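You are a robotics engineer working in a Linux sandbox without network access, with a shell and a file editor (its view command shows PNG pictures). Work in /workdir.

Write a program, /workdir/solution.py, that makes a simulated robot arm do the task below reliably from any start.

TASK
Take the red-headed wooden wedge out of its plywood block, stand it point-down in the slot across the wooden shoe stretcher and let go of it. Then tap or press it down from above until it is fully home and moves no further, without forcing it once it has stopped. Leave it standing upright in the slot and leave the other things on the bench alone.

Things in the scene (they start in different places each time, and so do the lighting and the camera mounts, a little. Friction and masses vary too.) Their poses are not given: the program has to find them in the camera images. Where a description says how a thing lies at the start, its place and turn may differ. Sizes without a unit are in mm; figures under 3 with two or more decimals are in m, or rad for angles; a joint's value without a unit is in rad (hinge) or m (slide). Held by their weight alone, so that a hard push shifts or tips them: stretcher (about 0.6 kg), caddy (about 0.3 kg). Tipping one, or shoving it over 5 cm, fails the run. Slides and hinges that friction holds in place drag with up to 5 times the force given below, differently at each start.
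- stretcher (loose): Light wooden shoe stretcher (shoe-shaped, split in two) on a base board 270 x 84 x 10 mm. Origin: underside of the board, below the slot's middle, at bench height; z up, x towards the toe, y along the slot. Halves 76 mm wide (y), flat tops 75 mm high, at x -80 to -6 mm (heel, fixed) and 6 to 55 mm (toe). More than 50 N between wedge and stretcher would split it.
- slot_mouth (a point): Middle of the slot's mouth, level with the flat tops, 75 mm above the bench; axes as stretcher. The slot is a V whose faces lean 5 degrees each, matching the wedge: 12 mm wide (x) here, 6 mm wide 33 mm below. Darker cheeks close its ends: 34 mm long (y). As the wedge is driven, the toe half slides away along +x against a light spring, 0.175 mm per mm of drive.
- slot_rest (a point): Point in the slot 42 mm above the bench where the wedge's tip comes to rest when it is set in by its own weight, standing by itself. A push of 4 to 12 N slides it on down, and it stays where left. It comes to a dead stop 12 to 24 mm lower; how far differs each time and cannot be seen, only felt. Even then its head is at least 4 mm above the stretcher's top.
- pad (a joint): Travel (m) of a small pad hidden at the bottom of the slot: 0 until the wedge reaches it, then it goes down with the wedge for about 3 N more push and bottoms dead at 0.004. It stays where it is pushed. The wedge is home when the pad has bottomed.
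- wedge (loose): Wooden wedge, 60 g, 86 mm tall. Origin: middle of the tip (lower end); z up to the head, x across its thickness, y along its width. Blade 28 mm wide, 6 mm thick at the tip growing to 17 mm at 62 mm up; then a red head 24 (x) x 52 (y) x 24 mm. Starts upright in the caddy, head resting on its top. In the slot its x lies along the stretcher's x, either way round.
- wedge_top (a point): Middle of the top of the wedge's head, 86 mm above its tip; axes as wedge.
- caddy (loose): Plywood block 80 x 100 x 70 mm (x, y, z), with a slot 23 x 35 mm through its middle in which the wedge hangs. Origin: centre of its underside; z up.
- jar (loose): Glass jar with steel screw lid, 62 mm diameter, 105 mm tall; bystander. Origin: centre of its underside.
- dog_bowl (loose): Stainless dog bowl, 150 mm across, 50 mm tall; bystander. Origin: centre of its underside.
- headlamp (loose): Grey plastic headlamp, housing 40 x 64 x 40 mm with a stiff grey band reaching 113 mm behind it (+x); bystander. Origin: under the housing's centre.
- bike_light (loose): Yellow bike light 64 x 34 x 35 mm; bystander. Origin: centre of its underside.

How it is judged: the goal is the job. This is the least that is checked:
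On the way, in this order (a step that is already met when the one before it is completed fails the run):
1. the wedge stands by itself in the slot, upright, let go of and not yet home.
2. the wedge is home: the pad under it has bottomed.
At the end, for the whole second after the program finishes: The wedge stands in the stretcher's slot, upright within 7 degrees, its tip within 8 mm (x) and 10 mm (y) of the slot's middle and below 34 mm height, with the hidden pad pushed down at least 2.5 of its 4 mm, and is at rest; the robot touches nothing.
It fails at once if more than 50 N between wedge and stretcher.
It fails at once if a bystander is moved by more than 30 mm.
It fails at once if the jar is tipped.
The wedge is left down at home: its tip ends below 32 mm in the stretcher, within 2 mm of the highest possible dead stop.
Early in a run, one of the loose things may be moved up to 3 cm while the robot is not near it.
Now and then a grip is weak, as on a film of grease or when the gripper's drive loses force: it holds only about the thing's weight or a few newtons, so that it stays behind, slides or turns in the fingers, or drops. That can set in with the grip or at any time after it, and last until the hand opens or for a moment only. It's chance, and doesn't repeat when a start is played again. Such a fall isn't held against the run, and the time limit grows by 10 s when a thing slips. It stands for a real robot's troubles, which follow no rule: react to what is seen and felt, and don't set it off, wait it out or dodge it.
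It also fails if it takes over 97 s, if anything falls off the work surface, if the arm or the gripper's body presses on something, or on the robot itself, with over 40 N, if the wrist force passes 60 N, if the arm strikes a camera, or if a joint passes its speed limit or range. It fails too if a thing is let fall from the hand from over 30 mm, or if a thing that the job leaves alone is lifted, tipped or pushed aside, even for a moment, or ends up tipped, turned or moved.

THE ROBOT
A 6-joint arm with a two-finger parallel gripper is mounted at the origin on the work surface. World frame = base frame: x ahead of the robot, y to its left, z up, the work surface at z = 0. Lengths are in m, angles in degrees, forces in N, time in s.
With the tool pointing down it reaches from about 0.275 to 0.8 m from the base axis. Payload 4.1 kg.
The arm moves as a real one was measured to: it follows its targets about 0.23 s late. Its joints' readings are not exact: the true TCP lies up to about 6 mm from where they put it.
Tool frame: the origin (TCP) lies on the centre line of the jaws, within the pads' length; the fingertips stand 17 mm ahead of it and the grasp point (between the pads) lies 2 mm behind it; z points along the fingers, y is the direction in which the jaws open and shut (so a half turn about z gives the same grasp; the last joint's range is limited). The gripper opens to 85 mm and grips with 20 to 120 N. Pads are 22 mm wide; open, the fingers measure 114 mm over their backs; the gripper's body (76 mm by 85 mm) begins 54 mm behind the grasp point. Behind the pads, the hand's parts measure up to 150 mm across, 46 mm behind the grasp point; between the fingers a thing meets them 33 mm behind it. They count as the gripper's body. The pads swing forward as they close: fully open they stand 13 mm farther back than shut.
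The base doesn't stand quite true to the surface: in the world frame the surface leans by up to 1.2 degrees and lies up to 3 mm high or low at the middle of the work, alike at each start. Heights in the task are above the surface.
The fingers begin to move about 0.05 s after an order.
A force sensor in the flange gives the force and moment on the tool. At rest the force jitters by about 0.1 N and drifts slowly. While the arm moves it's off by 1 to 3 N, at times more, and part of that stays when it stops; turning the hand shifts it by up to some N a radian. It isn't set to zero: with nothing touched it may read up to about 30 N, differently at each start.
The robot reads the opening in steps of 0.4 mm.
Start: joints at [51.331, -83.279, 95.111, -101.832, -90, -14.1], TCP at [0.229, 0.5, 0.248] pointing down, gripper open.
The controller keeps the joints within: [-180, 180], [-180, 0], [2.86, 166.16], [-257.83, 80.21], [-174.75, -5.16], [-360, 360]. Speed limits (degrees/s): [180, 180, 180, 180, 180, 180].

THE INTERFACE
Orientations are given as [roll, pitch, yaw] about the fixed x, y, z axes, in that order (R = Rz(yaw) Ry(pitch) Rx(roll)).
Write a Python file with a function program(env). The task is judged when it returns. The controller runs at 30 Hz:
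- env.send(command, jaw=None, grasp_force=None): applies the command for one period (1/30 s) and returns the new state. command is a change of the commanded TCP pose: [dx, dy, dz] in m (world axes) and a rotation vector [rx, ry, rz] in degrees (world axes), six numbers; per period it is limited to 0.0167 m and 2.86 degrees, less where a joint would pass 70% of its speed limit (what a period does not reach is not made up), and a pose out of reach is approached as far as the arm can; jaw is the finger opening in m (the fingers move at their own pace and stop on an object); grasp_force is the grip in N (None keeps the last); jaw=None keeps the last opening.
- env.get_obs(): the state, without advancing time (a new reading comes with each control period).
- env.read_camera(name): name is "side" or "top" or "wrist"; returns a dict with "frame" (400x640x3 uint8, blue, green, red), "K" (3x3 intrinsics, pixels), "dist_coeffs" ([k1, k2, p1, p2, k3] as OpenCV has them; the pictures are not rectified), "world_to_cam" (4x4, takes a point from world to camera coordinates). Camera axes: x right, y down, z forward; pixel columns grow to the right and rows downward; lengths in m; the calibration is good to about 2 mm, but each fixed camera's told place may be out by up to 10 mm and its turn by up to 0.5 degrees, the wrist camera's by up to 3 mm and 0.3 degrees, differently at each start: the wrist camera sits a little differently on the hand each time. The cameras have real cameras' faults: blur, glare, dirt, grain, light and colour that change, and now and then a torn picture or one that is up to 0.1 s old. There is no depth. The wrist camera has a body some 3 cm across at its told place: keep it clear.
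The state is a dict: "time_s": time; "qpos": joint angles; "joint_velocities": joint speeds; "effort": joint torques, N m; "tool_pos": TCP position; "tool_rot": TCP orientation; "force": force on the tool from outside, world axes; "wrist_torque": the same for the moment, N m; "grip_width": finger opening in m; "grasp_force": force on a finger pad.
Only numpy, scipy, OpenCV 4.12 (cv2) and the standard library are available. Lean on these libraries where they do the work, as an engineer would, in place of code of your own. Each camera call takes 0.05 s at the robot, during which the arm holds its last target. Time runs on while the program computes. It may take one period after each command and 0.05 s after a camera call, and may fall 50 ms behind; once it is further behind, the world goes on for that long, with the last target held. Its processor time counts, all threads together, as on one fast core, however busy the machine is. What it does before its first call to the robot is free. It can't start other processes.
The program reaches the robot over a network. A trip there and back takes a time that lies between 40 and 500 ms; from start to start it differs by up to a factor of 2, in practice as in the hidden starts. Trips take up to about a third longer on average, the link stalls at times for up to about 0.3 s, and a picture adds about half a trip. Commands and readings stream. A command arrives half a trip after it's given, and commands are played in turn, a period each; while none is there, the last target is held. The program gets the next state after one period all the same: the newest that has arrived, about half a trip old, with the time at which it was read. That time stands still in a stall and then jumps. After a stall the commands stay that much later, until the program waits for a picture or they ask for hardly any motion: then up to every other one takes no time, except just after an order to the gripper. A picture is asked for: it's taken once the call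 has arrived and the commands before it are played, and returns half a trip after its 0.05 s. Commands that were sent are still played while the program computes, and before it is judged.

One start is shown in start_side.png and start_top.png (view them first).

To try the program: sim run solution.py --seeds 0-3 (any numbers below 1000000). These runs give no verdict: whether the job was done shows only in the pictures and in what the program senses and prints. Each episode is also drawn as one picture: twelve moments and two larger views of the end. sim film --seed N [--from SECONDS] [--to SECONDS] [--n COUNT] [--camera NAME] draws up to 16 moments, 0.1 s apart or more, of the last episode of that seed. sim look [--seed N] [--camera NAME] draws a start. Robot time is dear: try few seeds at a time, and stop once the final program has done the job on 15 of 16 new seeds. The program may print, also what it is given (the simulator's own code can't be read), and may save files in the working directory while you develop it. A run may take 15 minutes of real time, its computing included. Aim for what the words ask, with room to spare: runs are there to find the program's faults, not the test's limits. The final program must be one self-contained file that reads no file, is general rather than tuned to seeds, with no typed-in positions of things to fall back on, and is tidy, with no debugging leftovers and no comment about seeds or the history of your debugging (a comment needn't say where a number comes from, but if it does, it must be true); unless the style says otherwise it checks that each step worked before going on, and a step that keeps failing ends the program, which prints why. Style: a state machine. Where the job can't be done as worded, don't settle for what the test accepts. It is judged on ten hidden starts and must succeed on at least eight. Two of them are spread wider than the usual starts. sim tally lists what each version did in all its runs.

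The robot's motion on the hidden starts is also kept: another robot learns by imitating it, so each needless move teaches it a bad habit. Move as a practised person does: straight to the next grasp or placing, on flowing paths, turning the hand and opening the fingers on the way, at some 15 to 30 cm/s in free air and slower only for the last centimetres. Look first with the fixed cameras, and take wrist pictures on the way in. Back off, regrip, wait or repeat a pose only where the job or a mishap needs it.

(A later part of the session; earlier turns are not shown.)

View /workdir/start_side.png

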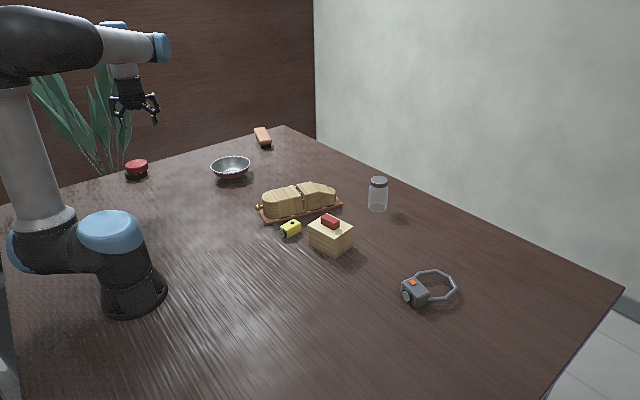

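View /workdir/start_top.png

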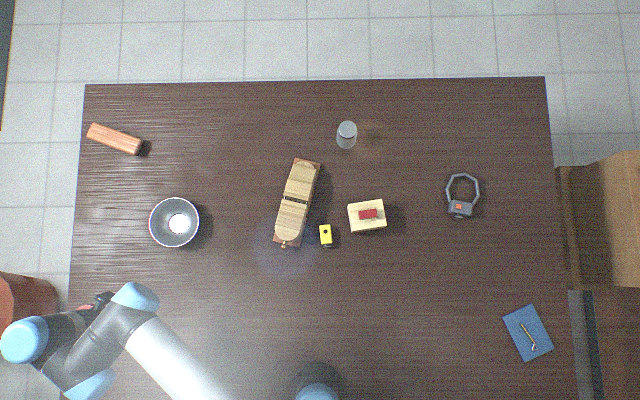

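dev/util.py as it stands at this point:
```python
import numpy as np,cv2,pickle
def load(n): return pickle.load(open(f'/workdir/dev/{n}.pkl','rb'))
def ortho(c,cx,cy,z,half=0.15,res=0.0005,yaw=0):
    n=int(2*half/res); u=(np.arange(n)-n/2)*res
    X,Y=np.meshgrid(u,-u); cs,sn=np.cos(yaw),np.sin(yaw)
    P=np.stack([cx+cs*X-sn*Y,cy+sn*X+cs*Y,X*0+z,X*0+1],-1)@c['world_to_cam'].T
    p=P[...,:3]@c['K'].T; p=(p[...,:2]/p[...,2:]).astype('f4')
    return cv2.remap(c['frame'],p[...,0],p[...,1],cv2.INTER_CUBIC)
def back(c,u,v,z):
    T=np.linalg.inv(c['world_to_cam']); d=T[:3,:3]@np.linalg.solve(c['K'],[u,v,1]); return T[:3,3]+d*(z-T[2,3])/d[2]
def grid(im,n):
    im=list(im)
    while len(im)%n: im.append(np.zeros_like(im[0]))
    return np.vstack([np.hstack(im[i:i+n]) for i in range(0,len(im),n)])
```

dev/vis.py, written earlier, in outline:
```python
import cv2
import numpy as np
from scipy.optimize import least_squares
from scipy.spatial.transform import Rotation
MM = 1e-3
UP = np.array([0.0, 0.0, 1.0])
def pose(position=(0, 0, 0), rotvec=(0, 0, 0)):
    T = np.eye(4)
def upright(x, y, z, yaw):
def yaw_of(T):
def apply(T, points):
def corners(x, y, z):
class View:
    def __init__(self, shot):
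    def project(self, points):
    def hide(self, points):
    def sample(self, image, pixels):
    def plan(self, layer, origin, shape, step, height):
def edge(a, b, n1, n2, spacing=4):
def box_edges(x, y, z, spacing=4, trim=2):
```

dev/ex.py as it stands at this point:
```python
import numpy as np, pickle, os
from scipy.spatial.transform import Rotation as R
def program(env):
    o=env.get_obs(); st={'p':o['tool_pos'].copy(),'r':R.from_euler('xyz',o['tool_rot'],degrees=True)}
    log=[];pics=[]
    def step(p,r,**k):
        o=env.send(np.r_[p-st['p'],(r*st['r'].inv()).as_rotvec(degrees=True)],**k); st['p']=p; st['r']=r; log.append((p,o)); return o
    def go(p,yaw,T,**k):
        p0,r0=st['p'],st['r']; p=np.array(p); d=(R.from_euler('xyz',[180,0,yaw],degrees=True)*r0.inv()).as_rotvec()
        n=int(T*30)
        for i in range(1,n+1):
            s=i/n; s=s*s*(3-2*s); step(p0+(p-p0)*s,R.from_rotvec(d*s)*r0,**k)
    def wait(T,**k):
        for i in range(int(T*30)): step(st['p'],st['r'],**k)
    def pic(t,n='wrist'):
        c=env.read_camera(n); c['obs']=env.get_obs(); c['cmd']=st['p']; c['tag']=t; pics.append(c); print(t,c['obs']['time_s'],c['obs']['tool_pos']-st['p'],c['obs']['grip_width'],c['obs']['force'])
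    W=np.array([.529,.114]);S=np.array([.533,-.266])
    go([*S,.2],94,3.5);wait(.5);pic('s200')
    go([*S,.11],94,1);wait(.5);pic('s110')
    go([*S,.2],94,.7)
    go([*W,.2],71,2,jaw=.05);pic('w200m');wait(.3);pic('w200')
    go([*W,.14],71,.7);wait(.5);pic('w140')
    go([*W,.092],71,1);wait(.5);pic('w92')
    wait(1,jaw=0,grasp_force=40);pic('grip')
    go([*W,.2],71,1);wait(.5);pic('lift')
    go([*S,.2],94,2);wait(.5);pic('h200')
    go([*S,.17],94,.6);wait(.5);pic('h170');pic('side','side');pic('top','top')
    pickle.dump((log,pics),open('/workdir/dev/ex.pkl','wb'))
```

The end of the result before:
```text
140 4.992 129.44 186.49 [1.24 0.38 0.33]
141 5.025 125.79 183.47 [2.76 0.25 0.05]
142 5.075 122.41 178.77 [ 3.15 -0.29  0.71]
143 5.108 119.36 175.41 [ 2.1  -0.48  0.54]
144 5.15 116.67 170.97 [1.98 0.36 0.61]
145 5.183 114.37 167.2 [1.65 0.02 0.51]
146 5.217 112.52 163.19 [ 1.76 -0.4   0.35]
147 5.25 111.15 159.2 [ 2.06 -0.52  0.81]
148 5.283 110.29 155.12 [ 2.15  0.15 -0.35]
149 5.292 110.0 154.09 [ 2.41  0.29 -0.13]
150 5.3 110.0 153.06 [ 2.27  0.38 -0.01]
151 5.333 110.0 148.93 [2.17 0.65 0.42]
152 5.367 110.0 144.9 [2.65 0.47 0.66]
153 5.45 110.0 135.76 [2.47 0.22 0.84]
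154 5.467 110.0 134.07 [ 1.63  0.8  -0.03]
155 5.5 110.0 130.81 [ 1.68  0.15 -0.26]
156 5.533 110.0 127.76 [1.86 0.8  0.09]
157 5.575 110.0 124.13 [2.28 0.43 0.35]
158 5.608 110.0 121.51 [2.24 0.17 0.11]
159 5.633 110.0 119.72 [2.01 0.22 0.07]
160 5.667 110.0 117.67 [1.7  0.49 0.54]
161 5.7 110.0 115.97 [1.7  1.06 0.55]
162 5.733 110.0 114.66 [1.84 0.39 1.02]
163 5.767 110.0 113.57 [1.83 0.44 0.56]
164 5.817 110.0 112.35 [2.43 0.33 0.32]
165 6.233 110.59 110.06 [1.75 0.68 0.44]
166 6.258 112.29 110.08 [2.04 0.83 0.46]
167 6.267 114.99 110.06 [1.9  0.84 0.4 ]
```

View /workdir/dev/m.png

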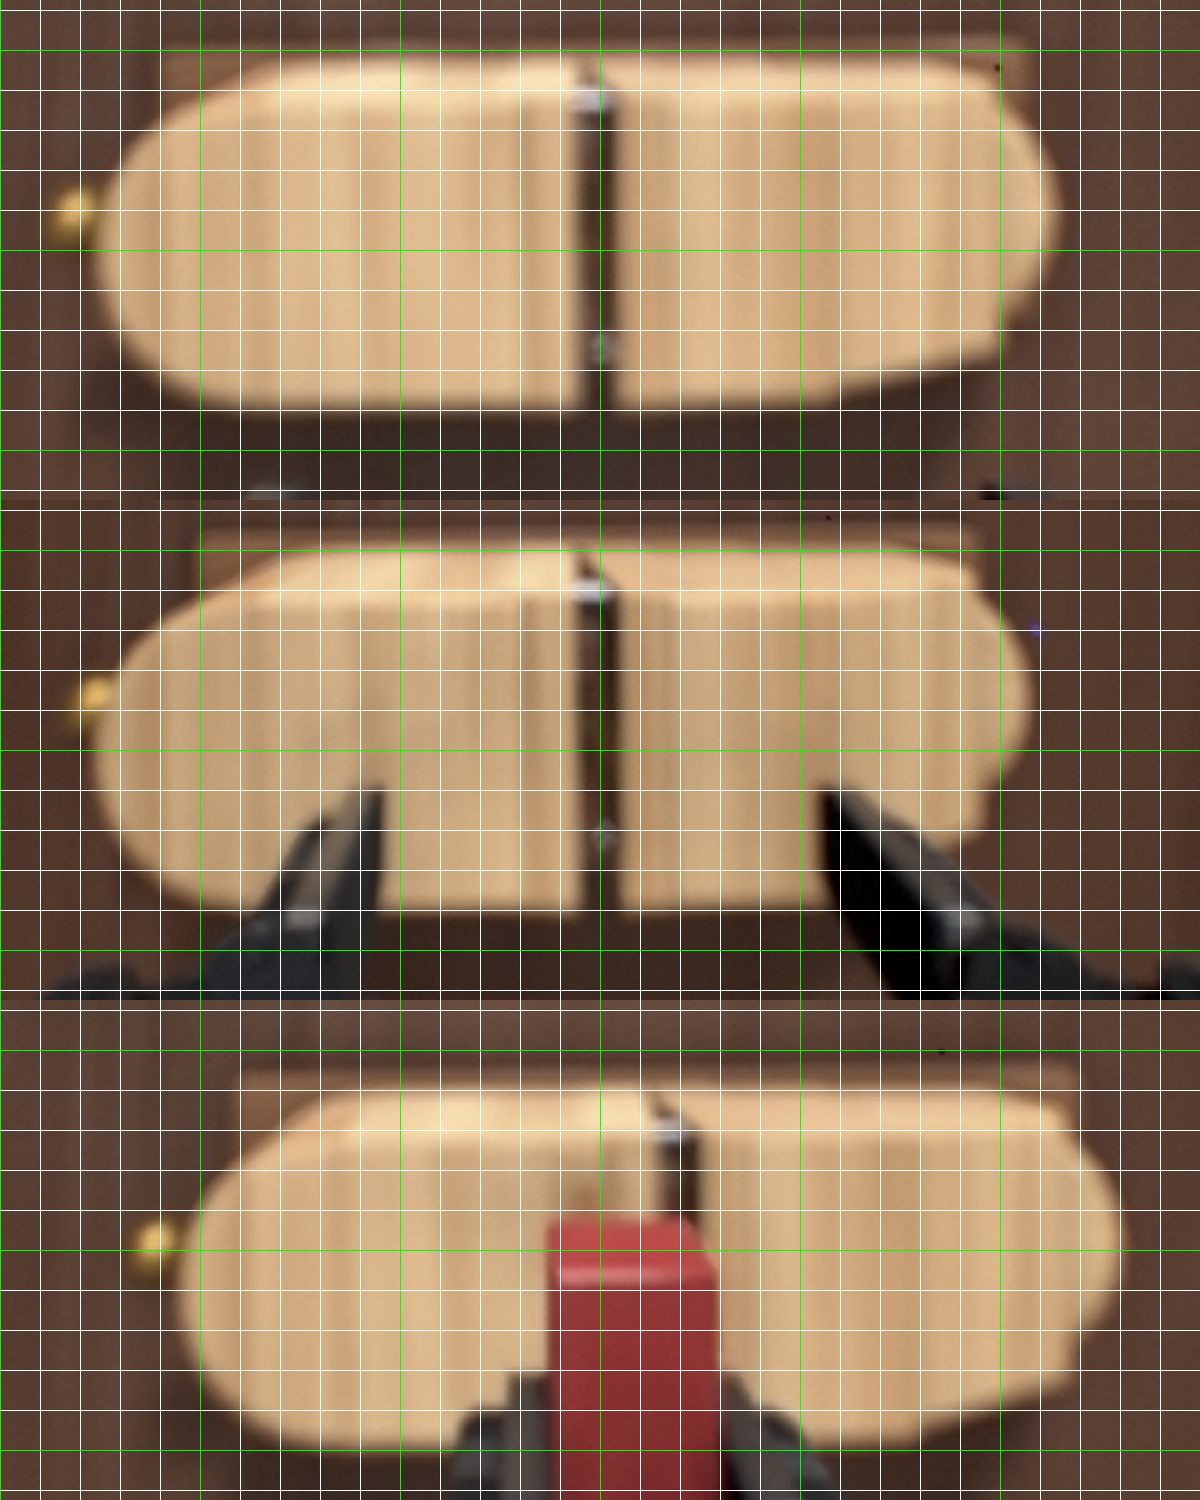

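```bash
cd /workdir/dev; cat >> vis.py <<'E'

def outline(view, T, model):
    """Model points on the silhouette, with their pixels and outward image normals."""
    points = apply(T, model[:, 0])
    tangent, n1, n2 = (model[:, i] @ T[:3, :3].T for i in (1, 2, 3))
    ray = view.eye - points
    front1, front2 = (n1 * ray).sum(1) > 0, (n2 * ray).sum(1) > 0
    pixels = view.project(points)
    along = view.project(points + MM * tangent) - pixels
    normal = along[:, ::-1] * (1, -1) / np.linalg.norm(along, axis=1, keepdims=True)
    inward = view.project(points - MM * (n1 + n2)) - pixels
    normal *= -np.sign((inward * normal).sum(1))[:, None]
    keep = (front1 != front2) & (view.sample(view.clear, pixels[None])[0] > 0)
    return model[keep, 0], pixels[keep], normal[keep]

def find_edges(view, layer, pixels, normal, reach):
    offsets = np.arange(-reach - 1, reach + 1.01, 0.5)
    profile = view.sample(view.layers[layer], pixels[:, None] + offsets[:, None] * normal[:, None])
    fall = (profile[:, :-2] - profile[:, 2:])
    best = 1 + np.argmax((fall * (1 - 0.4 * (offsets[1:-1] / reach) ** 2))[:, 1:-1], 1)
    rows=np.arange(len(best))
    for _ in range(2):
        best = np.clip(best + np.argmax([fall[rows, best+k] for k in (-1,0,1)],0)-1, 1, fall.shape[1]-2)
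    a, b, c = (fall[rows, best + k] for k in (-1, 0, 1))
    peak = (b >= a) & (b >= c) & (b > 1.5)
    shift = offsets[best + 1] + 0.25 * (a - c) / np.minimum(a - 2 * b + c, -1e-6)
    return pixels + np.where(peak,shift,0)[:, None] * normal, np.where(peak, b, 0)
E
python3 - <<'E'
from util import *
from vis import *
log,p=load('ex')
V=[View(p[0]),View(p[1])]
V[1].clear[238:,245:292]=0;V[1].clear[238:,398:440]=0;V[1].clear[258:,225:292]=0;V[1].clear[255:,398:460]=0
x=np.array([.537,-.266,0.003,np.radians(4.5),-85,38,0,0,0])
def TT(x): return upright(*x[:4])@pose(rotvec=(x[7],x[8],0))
for reach in (6,3,2,2):
    data=[]
    M=stretcher_edges(x[4],x[5])
    for v in V:
        pts,px,n=outline(v,TT(x),M); q,s=find_edges(v,'light',px,n,reach)
        idx=[np.argmin(np.linalg.norm(M[:,0]-a,axis=1)) for a in pts]
        data.append((v,np.array(idx)[s>0],q[s>0],n[s>0]))
    def res(x):
        M=stretcher_edges(x[4],x[5])
        return np.concatenate([((q-v.project(apply(TT(x),M[i,0])))*n).sum(1)-x[6] for v,i,q,n in data]+[x[7:]*10])
    r=least_squares(res,x,loss='soft_l1',f_scale=.3,x_scale='jac');x=r.x;print(x.round(4),np.std(r.fun),len(r.fun))
ims=[]
for (v,i,q,n),c in zip(data,p):
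    im=cv2.resize(c['frame'],None,fx=5,fy=5,interpolation=cv2.INTER_CUBIC)
    for a,b in zip(q,v.project(apply(TT(x),stretcher_edges(x[4],x[5])[i,0]))):
        cv2.circle(im,tuple(int(k) for k in a*5+2),2,(0,255,0),-1);cv2.circle(im,tuple(int(k) for k in b*5+2),1,(0,0,255),-1)
    ims.append(im[750:1400,900:2450])
cv2.imwrite('m.png',np.vstack(ims))
E
```

View /workdir/dev/m.png

```text
[ 5.35800e-01 -2.66300e-01  3.70000e-03  7.68000e-02 -8.07748e+01
  4.08393e+01  8.87300e-01 -4.63000e-02  4.60000e-03] 0.5043099190512197 234
[ 5.35700e-01 -2.67000e-01  3.30000e-03  7.57000e-02 -8.12230e+01
  4.05436e+01  8.55900e-01 -5.34000e-02  6.80000e-03] 0.46170760197774063 234
[ 5.35800e-01 -2.67100e-01  3.20000e-03  7.63000e-02 -8.13160e+01
  4.06094e+01  8.54600e-01 -5.29000e-02  5.70000e-03] 0.448247140350202 232
[ 5.35700e-01 -2.67100e-01  3.30000e-03  7.60000e-02 -8.11518e+01
  4.06199e+01  8.58200e-01 -5.53000e-02  7.10000e-03] 0.4509903179874467 233
```

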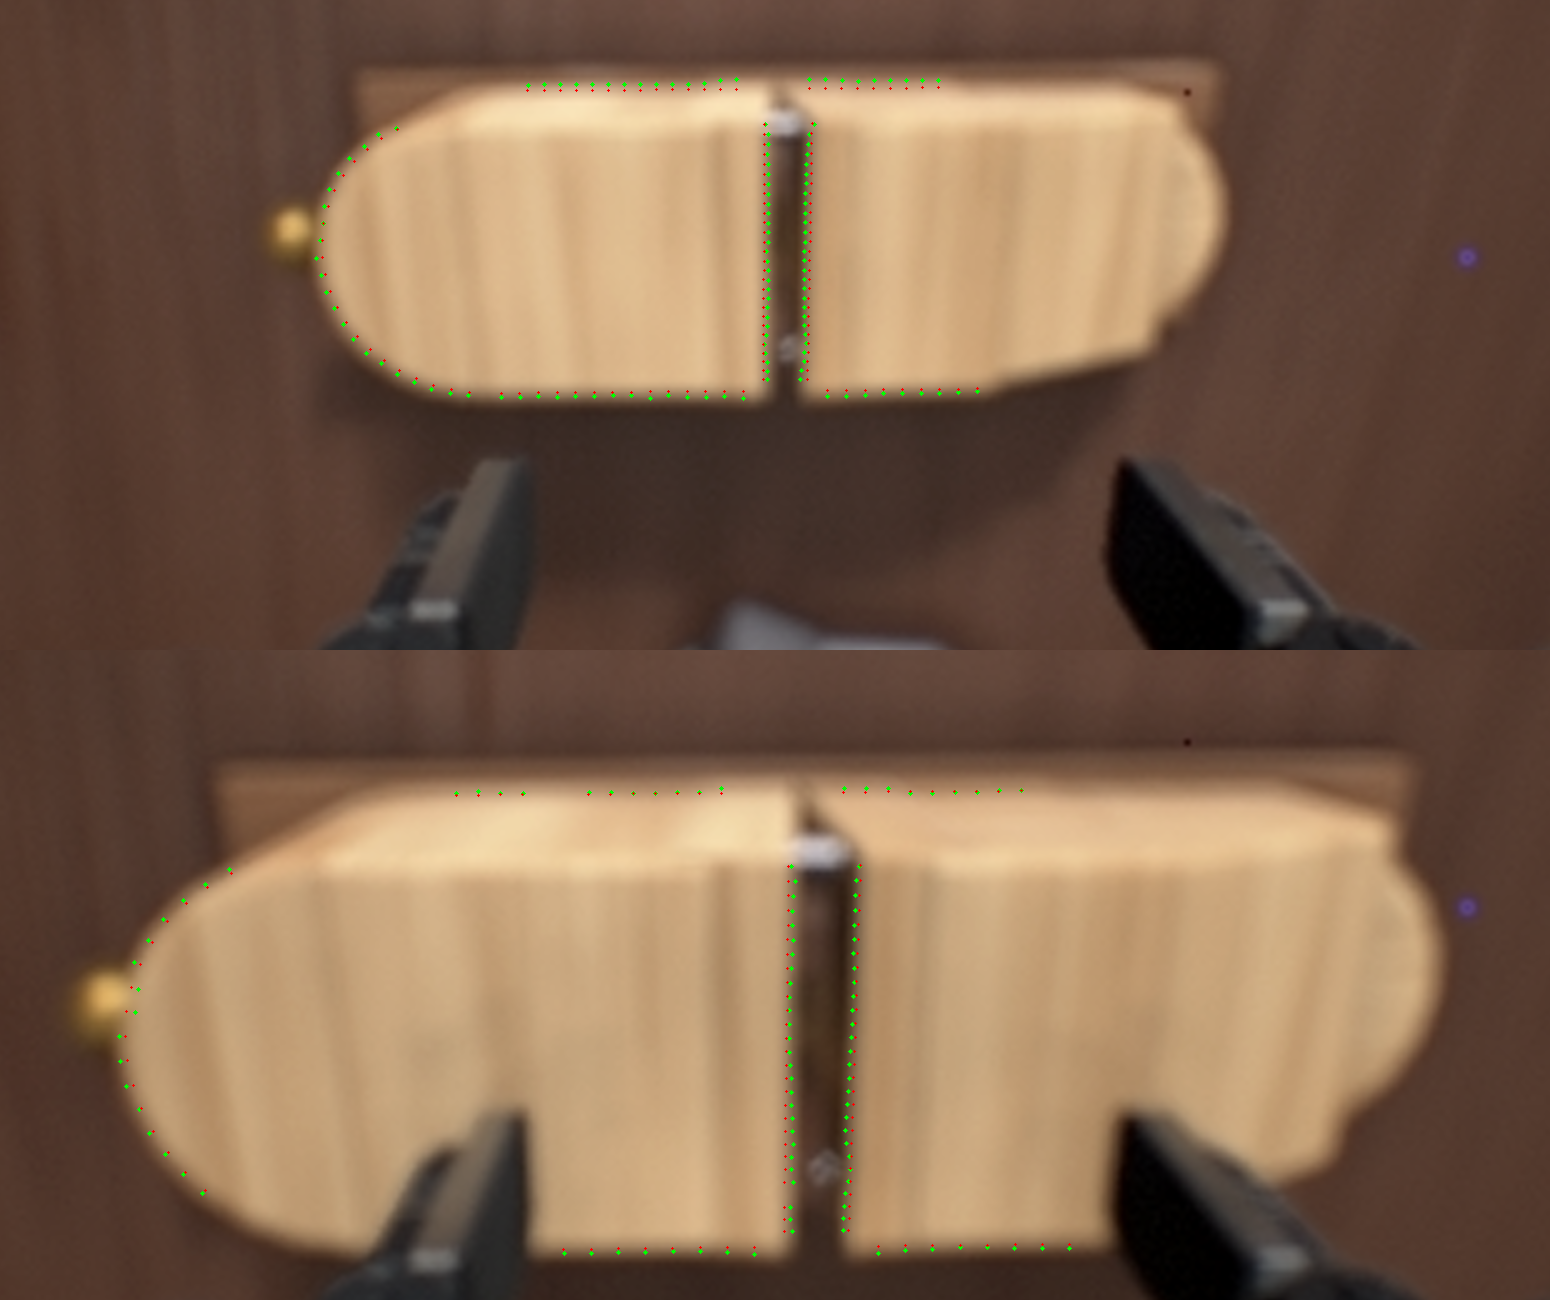

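```bash
cd /workdir/dev; cat > t1.py <<'E'
from util import *
from vis import *
log,p=load('ex')
V=[View(p[0]),View(p[1])]
V[1].clear[238:,245:292]=0;V[1].clear[238:,398:440]=0;V[1].clear[258:,225:292]=0;V[1].clear[255:,398:460]=0
for v,c in zip(V,p):
    v.layers['light']=cv2.GaussianBlur(((c['frame']/255.)**2.2*255@[.1,.55,.35]).astype('f4'),(0,0),.8)
for tilt in (10,1000):
  x=np.array([.537,-.266,0.003,np.radians(4.5),-85,38,0,0,0])
  def TT(x): return upright(*x[:4])@pose(rotvec=(x[7],x[8],0))
  for reach in (6,3,2,2):
    data=[]
    M=stretcher_edges(x[4],x[5])
    for v in V:
        pts,px,n=outline(v,TT(x),M); q,s=find_edges(v,'light',px,n,reach)
        idx=[np.argmin(np.linalg.norm(M[:,0]-a,axis=1)) for a in pts]
        data.append((v,np.array(idx)[s>0],q[s>0],n[s>0]))
    def res(x):
        M=stretcher_edges(x[4],x[5])
        return np.concatenate([((q-v.project(apply(TT(x),M[i,0])))*n).sum(1)-x[6] for v,i,q,n in data]+[x[7:]*tilt])
    r=least_squares(res,x,loss='soft_l1',f_scale=.3,x_scale='jac');x=r.x
  np.set_printoptions(suppress=True,linewidth=150);print(x.round(4),np.std(r.fun),len(r.fun))
print(r.fun.round(1))
E
python3 t1.py
```

```text
[  0.5356  -0.2669   0.003    0.0752 -81.1917  40.9901   0.0263  -0.0523   0.0081] 0.35416626253069305 236
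[  0.5364  -0.2657   0.0011   0.0744 -87.5677  36.538   -0.143   -0.0003  -0.    ] 0.4796470136269333 236
[-0.6 -0.6 -0.6 -0.6 -0.6 -0.6 -0.6 -0.3 -0.6 -0.5 -0.4 -0.1 -0.   0.1 -0.  -0.2 -0.5 -0.7 -0.8 -0.7 -0.9 -1.  -1.1  0.1  0.1  0.1  0.  -0.1 -0.1
 -0.1 -0.   0.   0.   0.2  0.1  0.1  0.  -0.  -0.  -0.  -0.   0.  -0.  -0.  -0.1 -0.2 -0.2 -0.2 -0.2 -0.2 -0.1 -0.2 -0.1  0.2  0.4  0.4  0.4  0.4
  0.4 -0.1 -0.2 -0.2 -0.1  0.5  0.6  0.7  0.8  0.5 -0.2 -0.2  0.1  0.2  0.2  0.2  0.6  0.6  0.5  0.5 -0.2 -0.2  0.2  0.4  0.4  0.5  0.5  0.6  0.7
  0.9  0.4  0.4  0.4  0.5  0.6  0.6  0.5  0.6  0.6  0.6  0.6  0.6  0.6  0.3  0.4  0.2  0.3  0.2  0.1 -0.2 -0.8 -0.1 -0.  -0.3 -0.6 -0.7 -0.4 -0.7
 -0.6 -0.8 -1.  -1.  -0.8 -1.1 -0.8  0.5  0.4  0.4  0.3  0.3  0.3  0.4  0.8  0.8  0.5  0.1 -0.1 -0.1 -0.1 -0.1 -0.  -0.   0.5  0.6  0.4  0.4  0.3
  0.3  0.3  0.3  0.2  0.3  0.3  0.4  0.4  0.4  0.4  0.4  0.4 -0.1 -0.1 -0.1 -0.1  0.   0.1  0.1  0.1  0.1  0.1  0.1 -1.  -1.1 -0.9 -0.8 -0.7 -0.8
 -0.8 -0.9 -0.9 -1.  -0.9 -0.9 -0.6 -0.1 -0.3 -0.2 -0.4 -1.  -1.3 -1.1 -1.  -1.  -1.   0.3 -0.2 -0.2 -0.2 -0.2 -0.7 -0.7 -0.1 -0.2 -0.1 -0.1 -0.2
 -0.1 -0.  -0.   0.   0.1 -0.  -0.  -0.1 -0.1  0.   0.1  0.2  0.1  0.2  0.2  0.4  0.4  0.3  0.5  0.2  0.2 -0.9  0.3  0.5  0.3  0.1  0.1  0.1 -0.1
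 -0.2 -0.1 -0.3 -0. ]
```

```bash
cd /workdir; python3 - <<'E'
s=open('dev/ex.py').read()
a=s.index("    W=np.array"); 
s=s[:a].replace("def go(p,yaw,T,**k)","def go(p,yaw,T,pitch=0,**k)").replace("[180,0,yaw]","[180,pitch,yaw]")+'''    W=np.array([.529,.114]);S=np.array([.556,-.274])
    go([*W,.14],71,2.5,jaw=.085);wait(.5);pic('w140')
    go([S[0],S[1]+.05,.16],94,2.2,pitch=35);wait(.5);pic('a')
    go([S[0],S[1]+.02,.12],94,1,pitch=50);wait(.5);pic('b')
    go([S[0],S[1],.18],94,1.2);wait(.5);pic('c')
    go([S[0],S[1]-.08,.12],94,1);wait(.5);pic('d')
    go([S[0],S[1]-.14,.14],94,1);wait(.5);pic('e')
    pickle.dump((log,pics),open('/workdir/dev/ex2.pkl','wb'))
'''
open('dev/ex2.py','w').write(s)
E
sim run dev/ex2.py --seeds 3; cd dev; python3 - <<'E'
from util import *
log,p=load('ex2')
cv2.imwrite('m.png',grid([cv2.resize(c['frame'][60:340,130:550],None,fx=2.2,fy=2.2,interpolation=cv2.INTER_CUBIC) for c in p],2))
E
```

View /workdir/dev/m.png

```text
seed 3: ran (15.78 s)
  peaks (forces smoothed over 0.04 s; joint_speed as a share of its limit): {'wrist_N': 0.53, 'joint_speed': 0.35}
  printed:
    w140 3.2833 [-6.83461231e-05  8.23279052e-05  1.92019719e-06] 0.084925 [2.65027973 0.0305324  0.07171537]
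    a 6.45 [ 1.69165799e-06  6.10443328e-05 -5.44916900e-06] 0.084925 [ 1.81112859  0.57514966 -0.65202141]
    b 8.3417 [1.10413876e-05 3.39633568e-05 3.85396424e-05] 0.084925 [ 1.82637395 -0.33252577 -1.42909916]
    c 10.5083 [ 2.56041527e-05 -2.63701833e-05 -3.63242926e-05] 0.084925 [ 1.60006206  0.26842164 -0.19022407]
    d 12.45 [-2.43212387e-06  7.75317296e-05  4.73439046e-05] 0.084925 [1.87517556 0.42572248 0.33057876]
    e 14.3667 [ 5.20956873e-06  5.08465283e-05 -2.89202612e-05] 0.084925 [ 1.91755655  1.04509838 -0.00885906]
seed 3 drawn, picture: /workdir/pics/film_20_3.png
1 run
```

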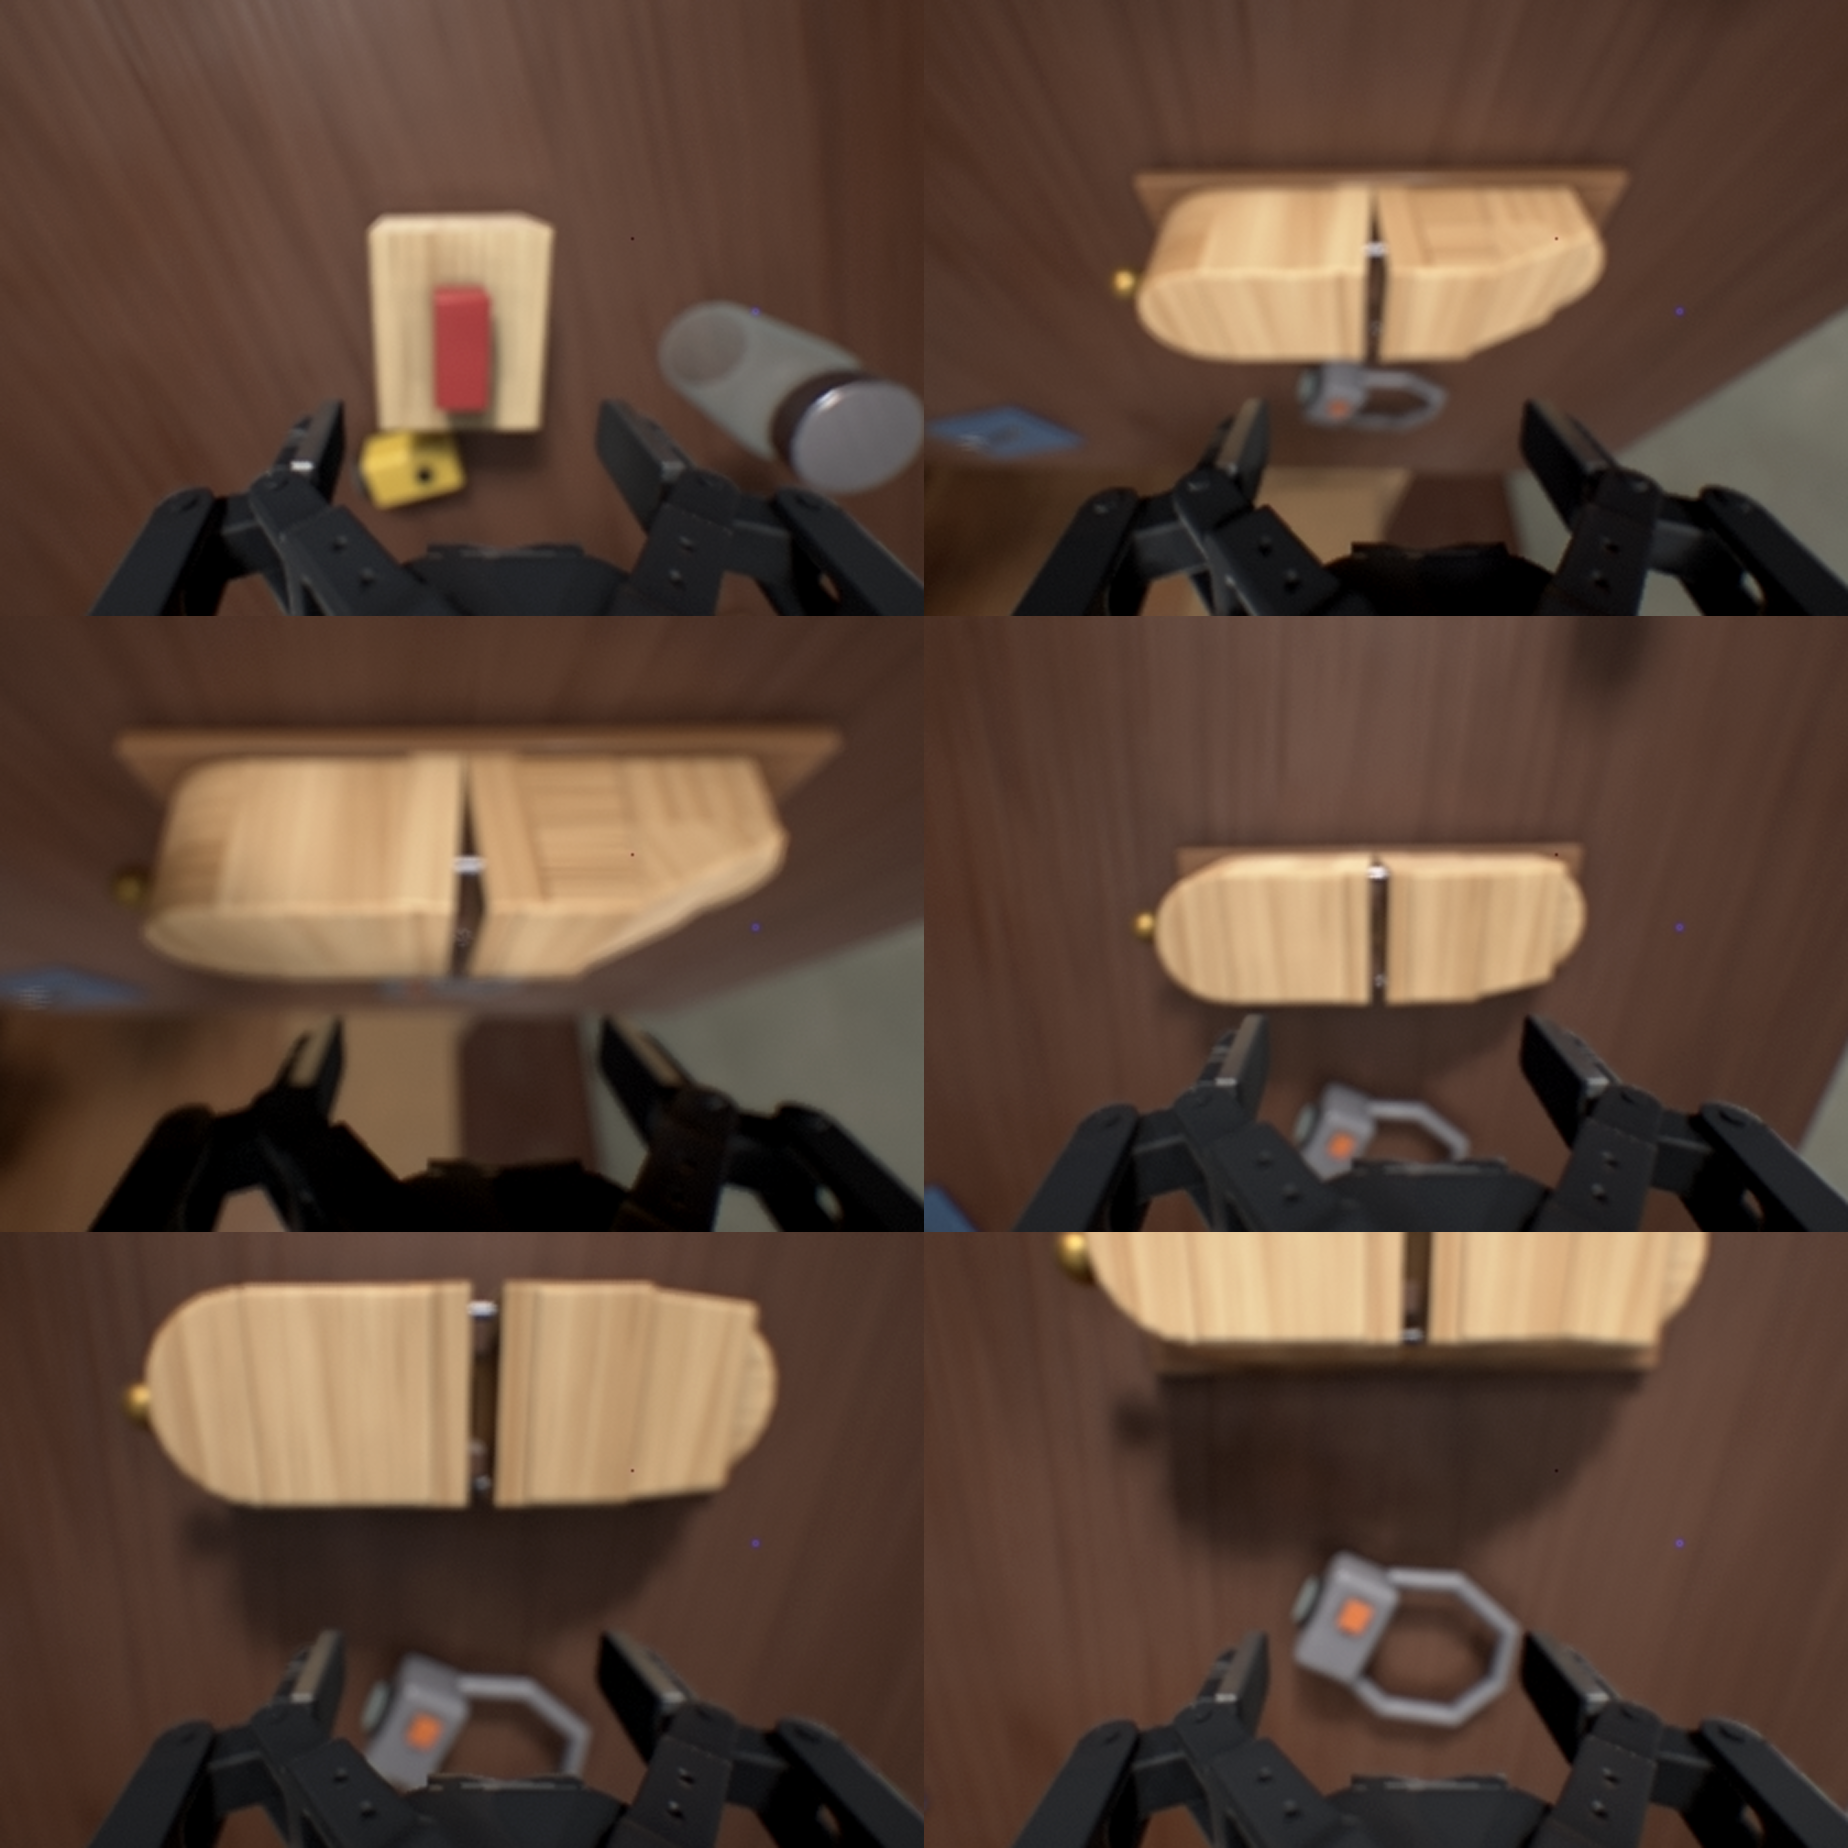

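```bash
cd /workdir/dev; cat > t2.py <<'E'
from util import *
from vis import *
np.set_printoptions(suppress=True,linewidth=150)
log,p=load('ex2');p=[p[i] for i in (1,3,4,5)]
V=[View(c) for c in p]
for v,c in zip(V,p):
    v.layers['light']=cv2.GaussianBlur(((c['frame']/255.)**2.2*255@[.1,.55,.35]).astype('f4'),(0,0),.8)
names='hc hr hw tw zb tc tr tz sw sz slot'.split()
def model(s):
    hc,hr,hw,tw,zb,tc,tr,tz,sw,sz,sl=s
    rows=[]
    def E(a,b,n1,n2,n):
        a,b=np.array(a,float),np.array(b,float);t=(b-a)/np.linalg.norm(b-a)
        return [np.array([(a+(b-a)*k)*MM,t,n1,n2]) for k in (np.arange(n)+.5)/n]
    for s in (-1,1):
        for x0,x1,w in ((-80,-22,hw),(22,55,tw)):
            rows+=E((x0,w*s,75),(x1,w*s,75),UP,(0,s,0),10)+E((x0,w*s,zb),(x1,w*s,zb),-UP,(0,s,0),10)
        rows+=E((8*s,38,75),(16*s,38,75),UP,(0,1,0),3)+E((8*s,-38,75),(16*s,-38,75),UP,(0,-1,0),3)
        rows+=E((sl*s,-25,75),(sl*s,25,75),UP,(-s*.05,0,-1),15)
        rows+=E((62,sw*s,75-(75-sz)*7/45),(100,sw*s,sz),(.4,0,.9),(0,s,0),8)
    for a in np.radians(np.arange(95,266,7.)):
        n=np.array([np.cos(a),np.sin(a),0]); rows.append(np.array([(np.array([hc,0,75])+n*hr)*MM,np.cross(UP,n),UP,n]))
    for a in np.radians(np.arange(-42,43,7.)):
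        n=np.array([np.cos(a),np.sin(a),0]); rows.append(np.array([(np.array([tc,0,tz])+n*tr)*MM,np.cross(UP,n),UP,n]))
    return np.array(rows)
x=np.array([.557,-.274,0.002,np.radians(4.5),0,0,0,-86,37,37,37,10,95,33,50,36,55,6])
def TT(x): return upright(*x[:4])@pose(rotvec=(x[4],x[5],0))
for reach in (6,4,3,2,2):
    data=[];M=model(x[7:])
    for v in V:
        pts,px,n=outline(v,TT(x),M); q,s=find_edges(v,'light',px,n,reach)
        idx=[np.argmin(np.linalg.norm(M[:,0]-a,axis=1)) for a in pts]
        data.append((v,np.array(idx)[s>0],q[s>0],n[s>0]))
    def res(x):
        M=model(x[7:])
        return np.concatenate([((q-v.project(apply(TT(x),M[i,0])))*n).sum(1)-x[6] for v,i,q,n in data])
    r=least_squares(res,x,loss='soft_l1',f_scale=.3,x_scale='jac');x=r.x
print(x[:7].round(4),dict(zip(names,x[7:].round(1).tolist())),np.std(r.fun),np.median(abs(r.fun)))
ims=[]
for (v,i,q,n),c in zip(data,p):
    im=cv2.resize(c['frame'],None,fx=4,fy=4,interpolation=cv2.INTER_CUBIC)
    for a,b in zip(q,v.project(apply(TT(x),model(x[7:])[i,0]))):
        cv2.circle(im,tuple(int(k) for k in a*4+2),2,(0,255,0),-1);cv2.circle(im,tuple(int(k) for k in b*4+2),1,(0,0,255),-1)
    y=max(0,int(q[:,1].mean()*4)-260);ims.append(im[y:y+520,700:2000])
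cv2.imwrite('m.png',np.vstack(ims[:3]))
E
python3 t2.py
```

View /workdir/dev/m.png

```text
[ 0.5562 -0.2737  0.0036  0.0778 -0.0352  0.0035  0.7333] {'hc': -85.1, 'hr': 35.9, 'hw': 36.8, 'tw': 36.5, 'zb': 16.5, 'tc': 91.0, 'tr': 36.4, 'tz': 43.6, 'sw': 34.8, 'sz': 54.3, 'slot': 6.5} 0.43152408195841635 0.2577528891384193
```

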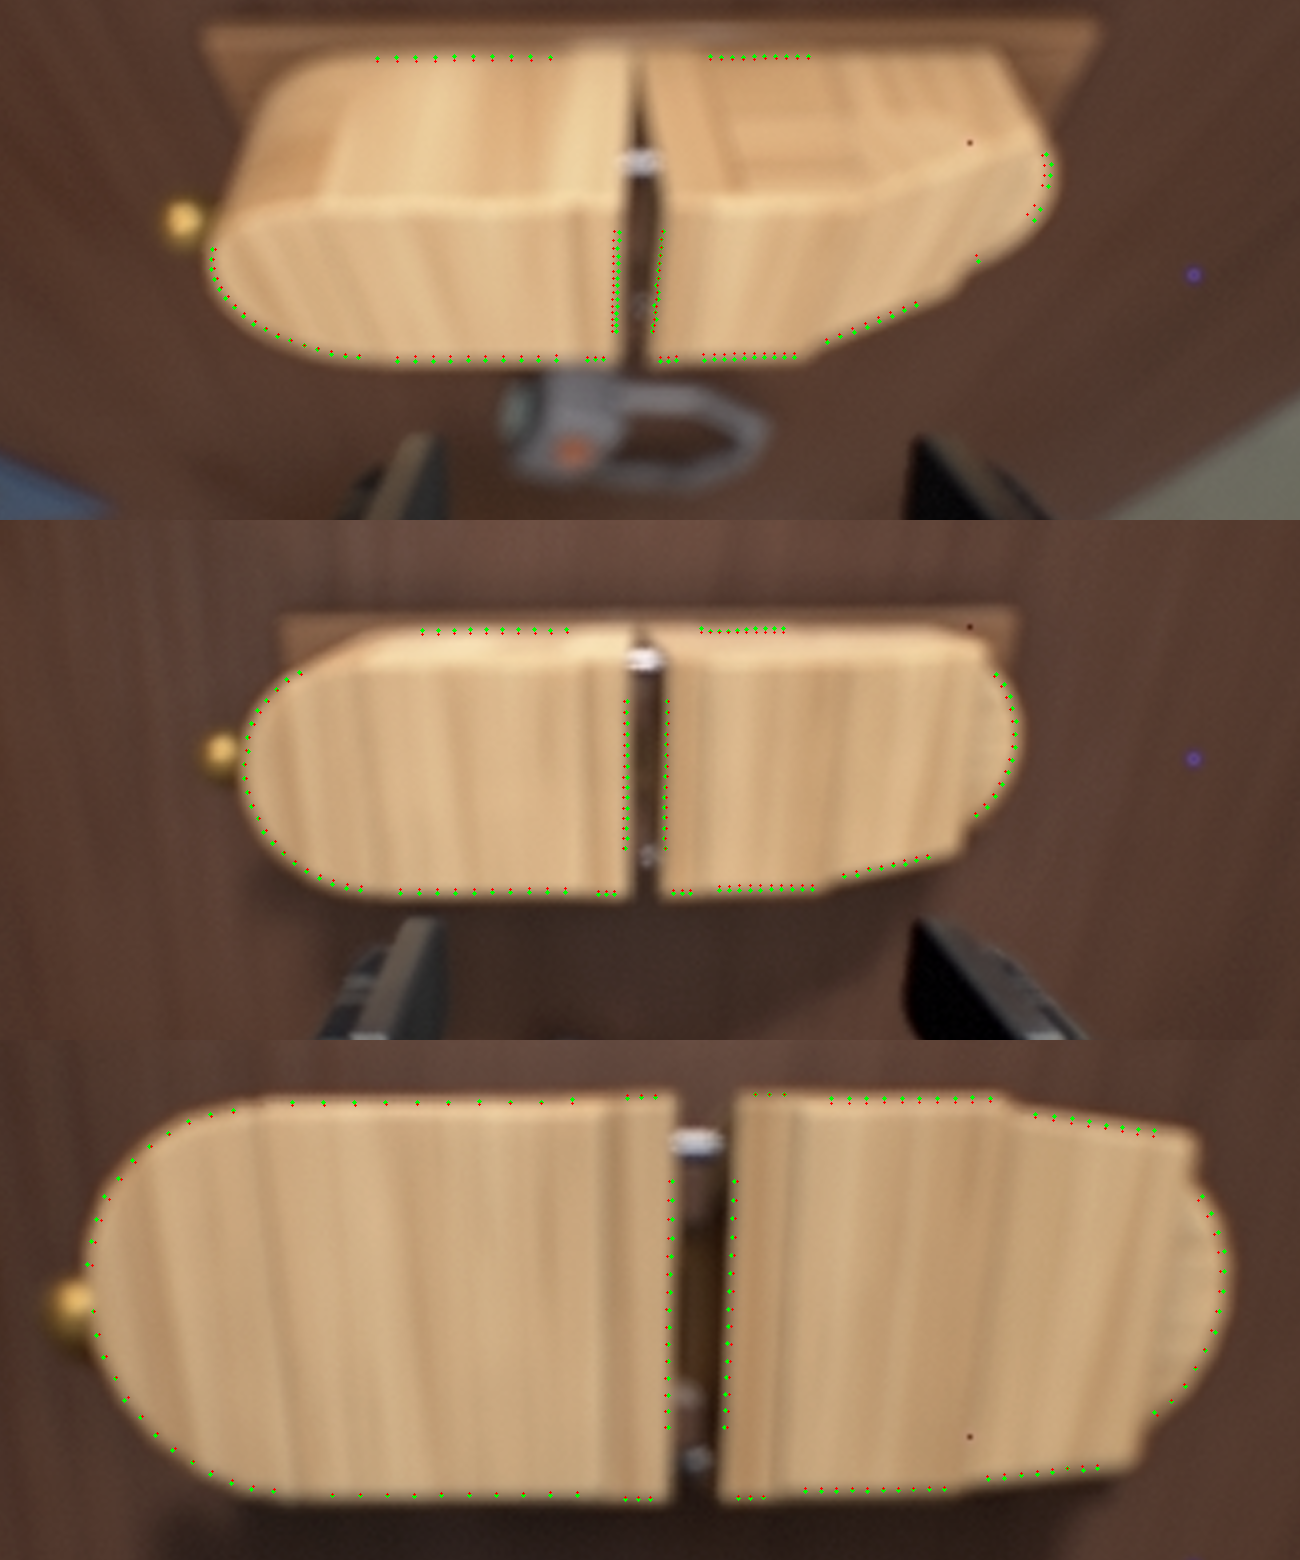

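```bash
cd /workdir/dev; sed -i 's/for v,i,q,n in data\])$/for v,i,q,n in data]+[[x[6]*BW,x[4]*TW,x[5]*TW]])/; s/^names=/import sys;BW,TW=map(float,sys.argv[1:3])\nnames=/; s/for i in (1,3,4,5)\]/for i in eval(__import__("sys").argv[3])]/; s/loss=.soft_l1.,f_scale=.3/loss="soft_l1",f_scale=.5/' t2.py
for a in "1000 0 1,3,4,5" "1000 100000 1,3,4,5" "1000 0 3,4,5" "1000 100000 3,4,5" "0 100000 3,4,5"; do python3 t2.py $a; done
```

```text
[ 0.5564 -0.2736  0.0046  0.0784 -0.0333 -0.0007  0.    ] {'hc': -85.0, 'hr': 36.3, 'hw': 37.2, 'tw': 36.9, 'zb': 14.5, 'tc': 91.9, 'tr': 36.9, 'tz': 41.3, 'sw': 35.3, 'sz': 53.3, 'slot': 5.9} 0.44004664241664176 0.24297156261834607
[ 0.5561 -0.2718  0.0054  0.0779 -0.     -0.      0.    ] {'hc': -84.6, 'hr': 36.1, 'hw': 37.2, 'tw': 36.8, 'zb': 14.4, 'tc': 94.6, 'tr': 34.4, 'tz': 40.5, 'sw': 35.1, 'sz': 53.4, 'slot': 5.8} 0.5567126691776074 0.286518150436473
[ 0.556  -0.2734  0.004   0.0782 -0.0296  0.0037  0.    ] {'hc': -84.9, 'hr': 36.3, 'hw': 37.2, 'tw': 37.1, 'zb': 12.6, 'tc': 91.2, 'tr': 36.8, 'tz': 43.6, 'sw': 35.5, 'sz': 53.5, 'slot': 5.9} 0.387428627955616 0.26935468975581767
[ 0.5562 -0.2717  0.0041  0.0777 -0.      0.      0.    ] {'hc': -85.1, 'hr': 36.3, 'hw': 37.5, 'tw': 37.1, 'zb': 17.7, 'tc': 93.4, 'tr': 35.2, 'tz': 42.0, 'sw': 35.7, 'sz': 51.5, 'slot': 5.9} 0.5207706223572426 0.3013222088352733
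[ 0.5563 -0.2715  0.0029  0.0761 -0.      0.      0.816 ] {'hc': -85.5, 'hr': 35.9, 'hw': 36.9, 'tw': 36.5, 'zb': 26.9, 'tc': 93.1, 'tr': 33.8, 'tz': 44.4, 'sw': 35.1, 'sz': 52.6, 'slot': 6.6} 0.40585367540255984 0.29116746871080934
```

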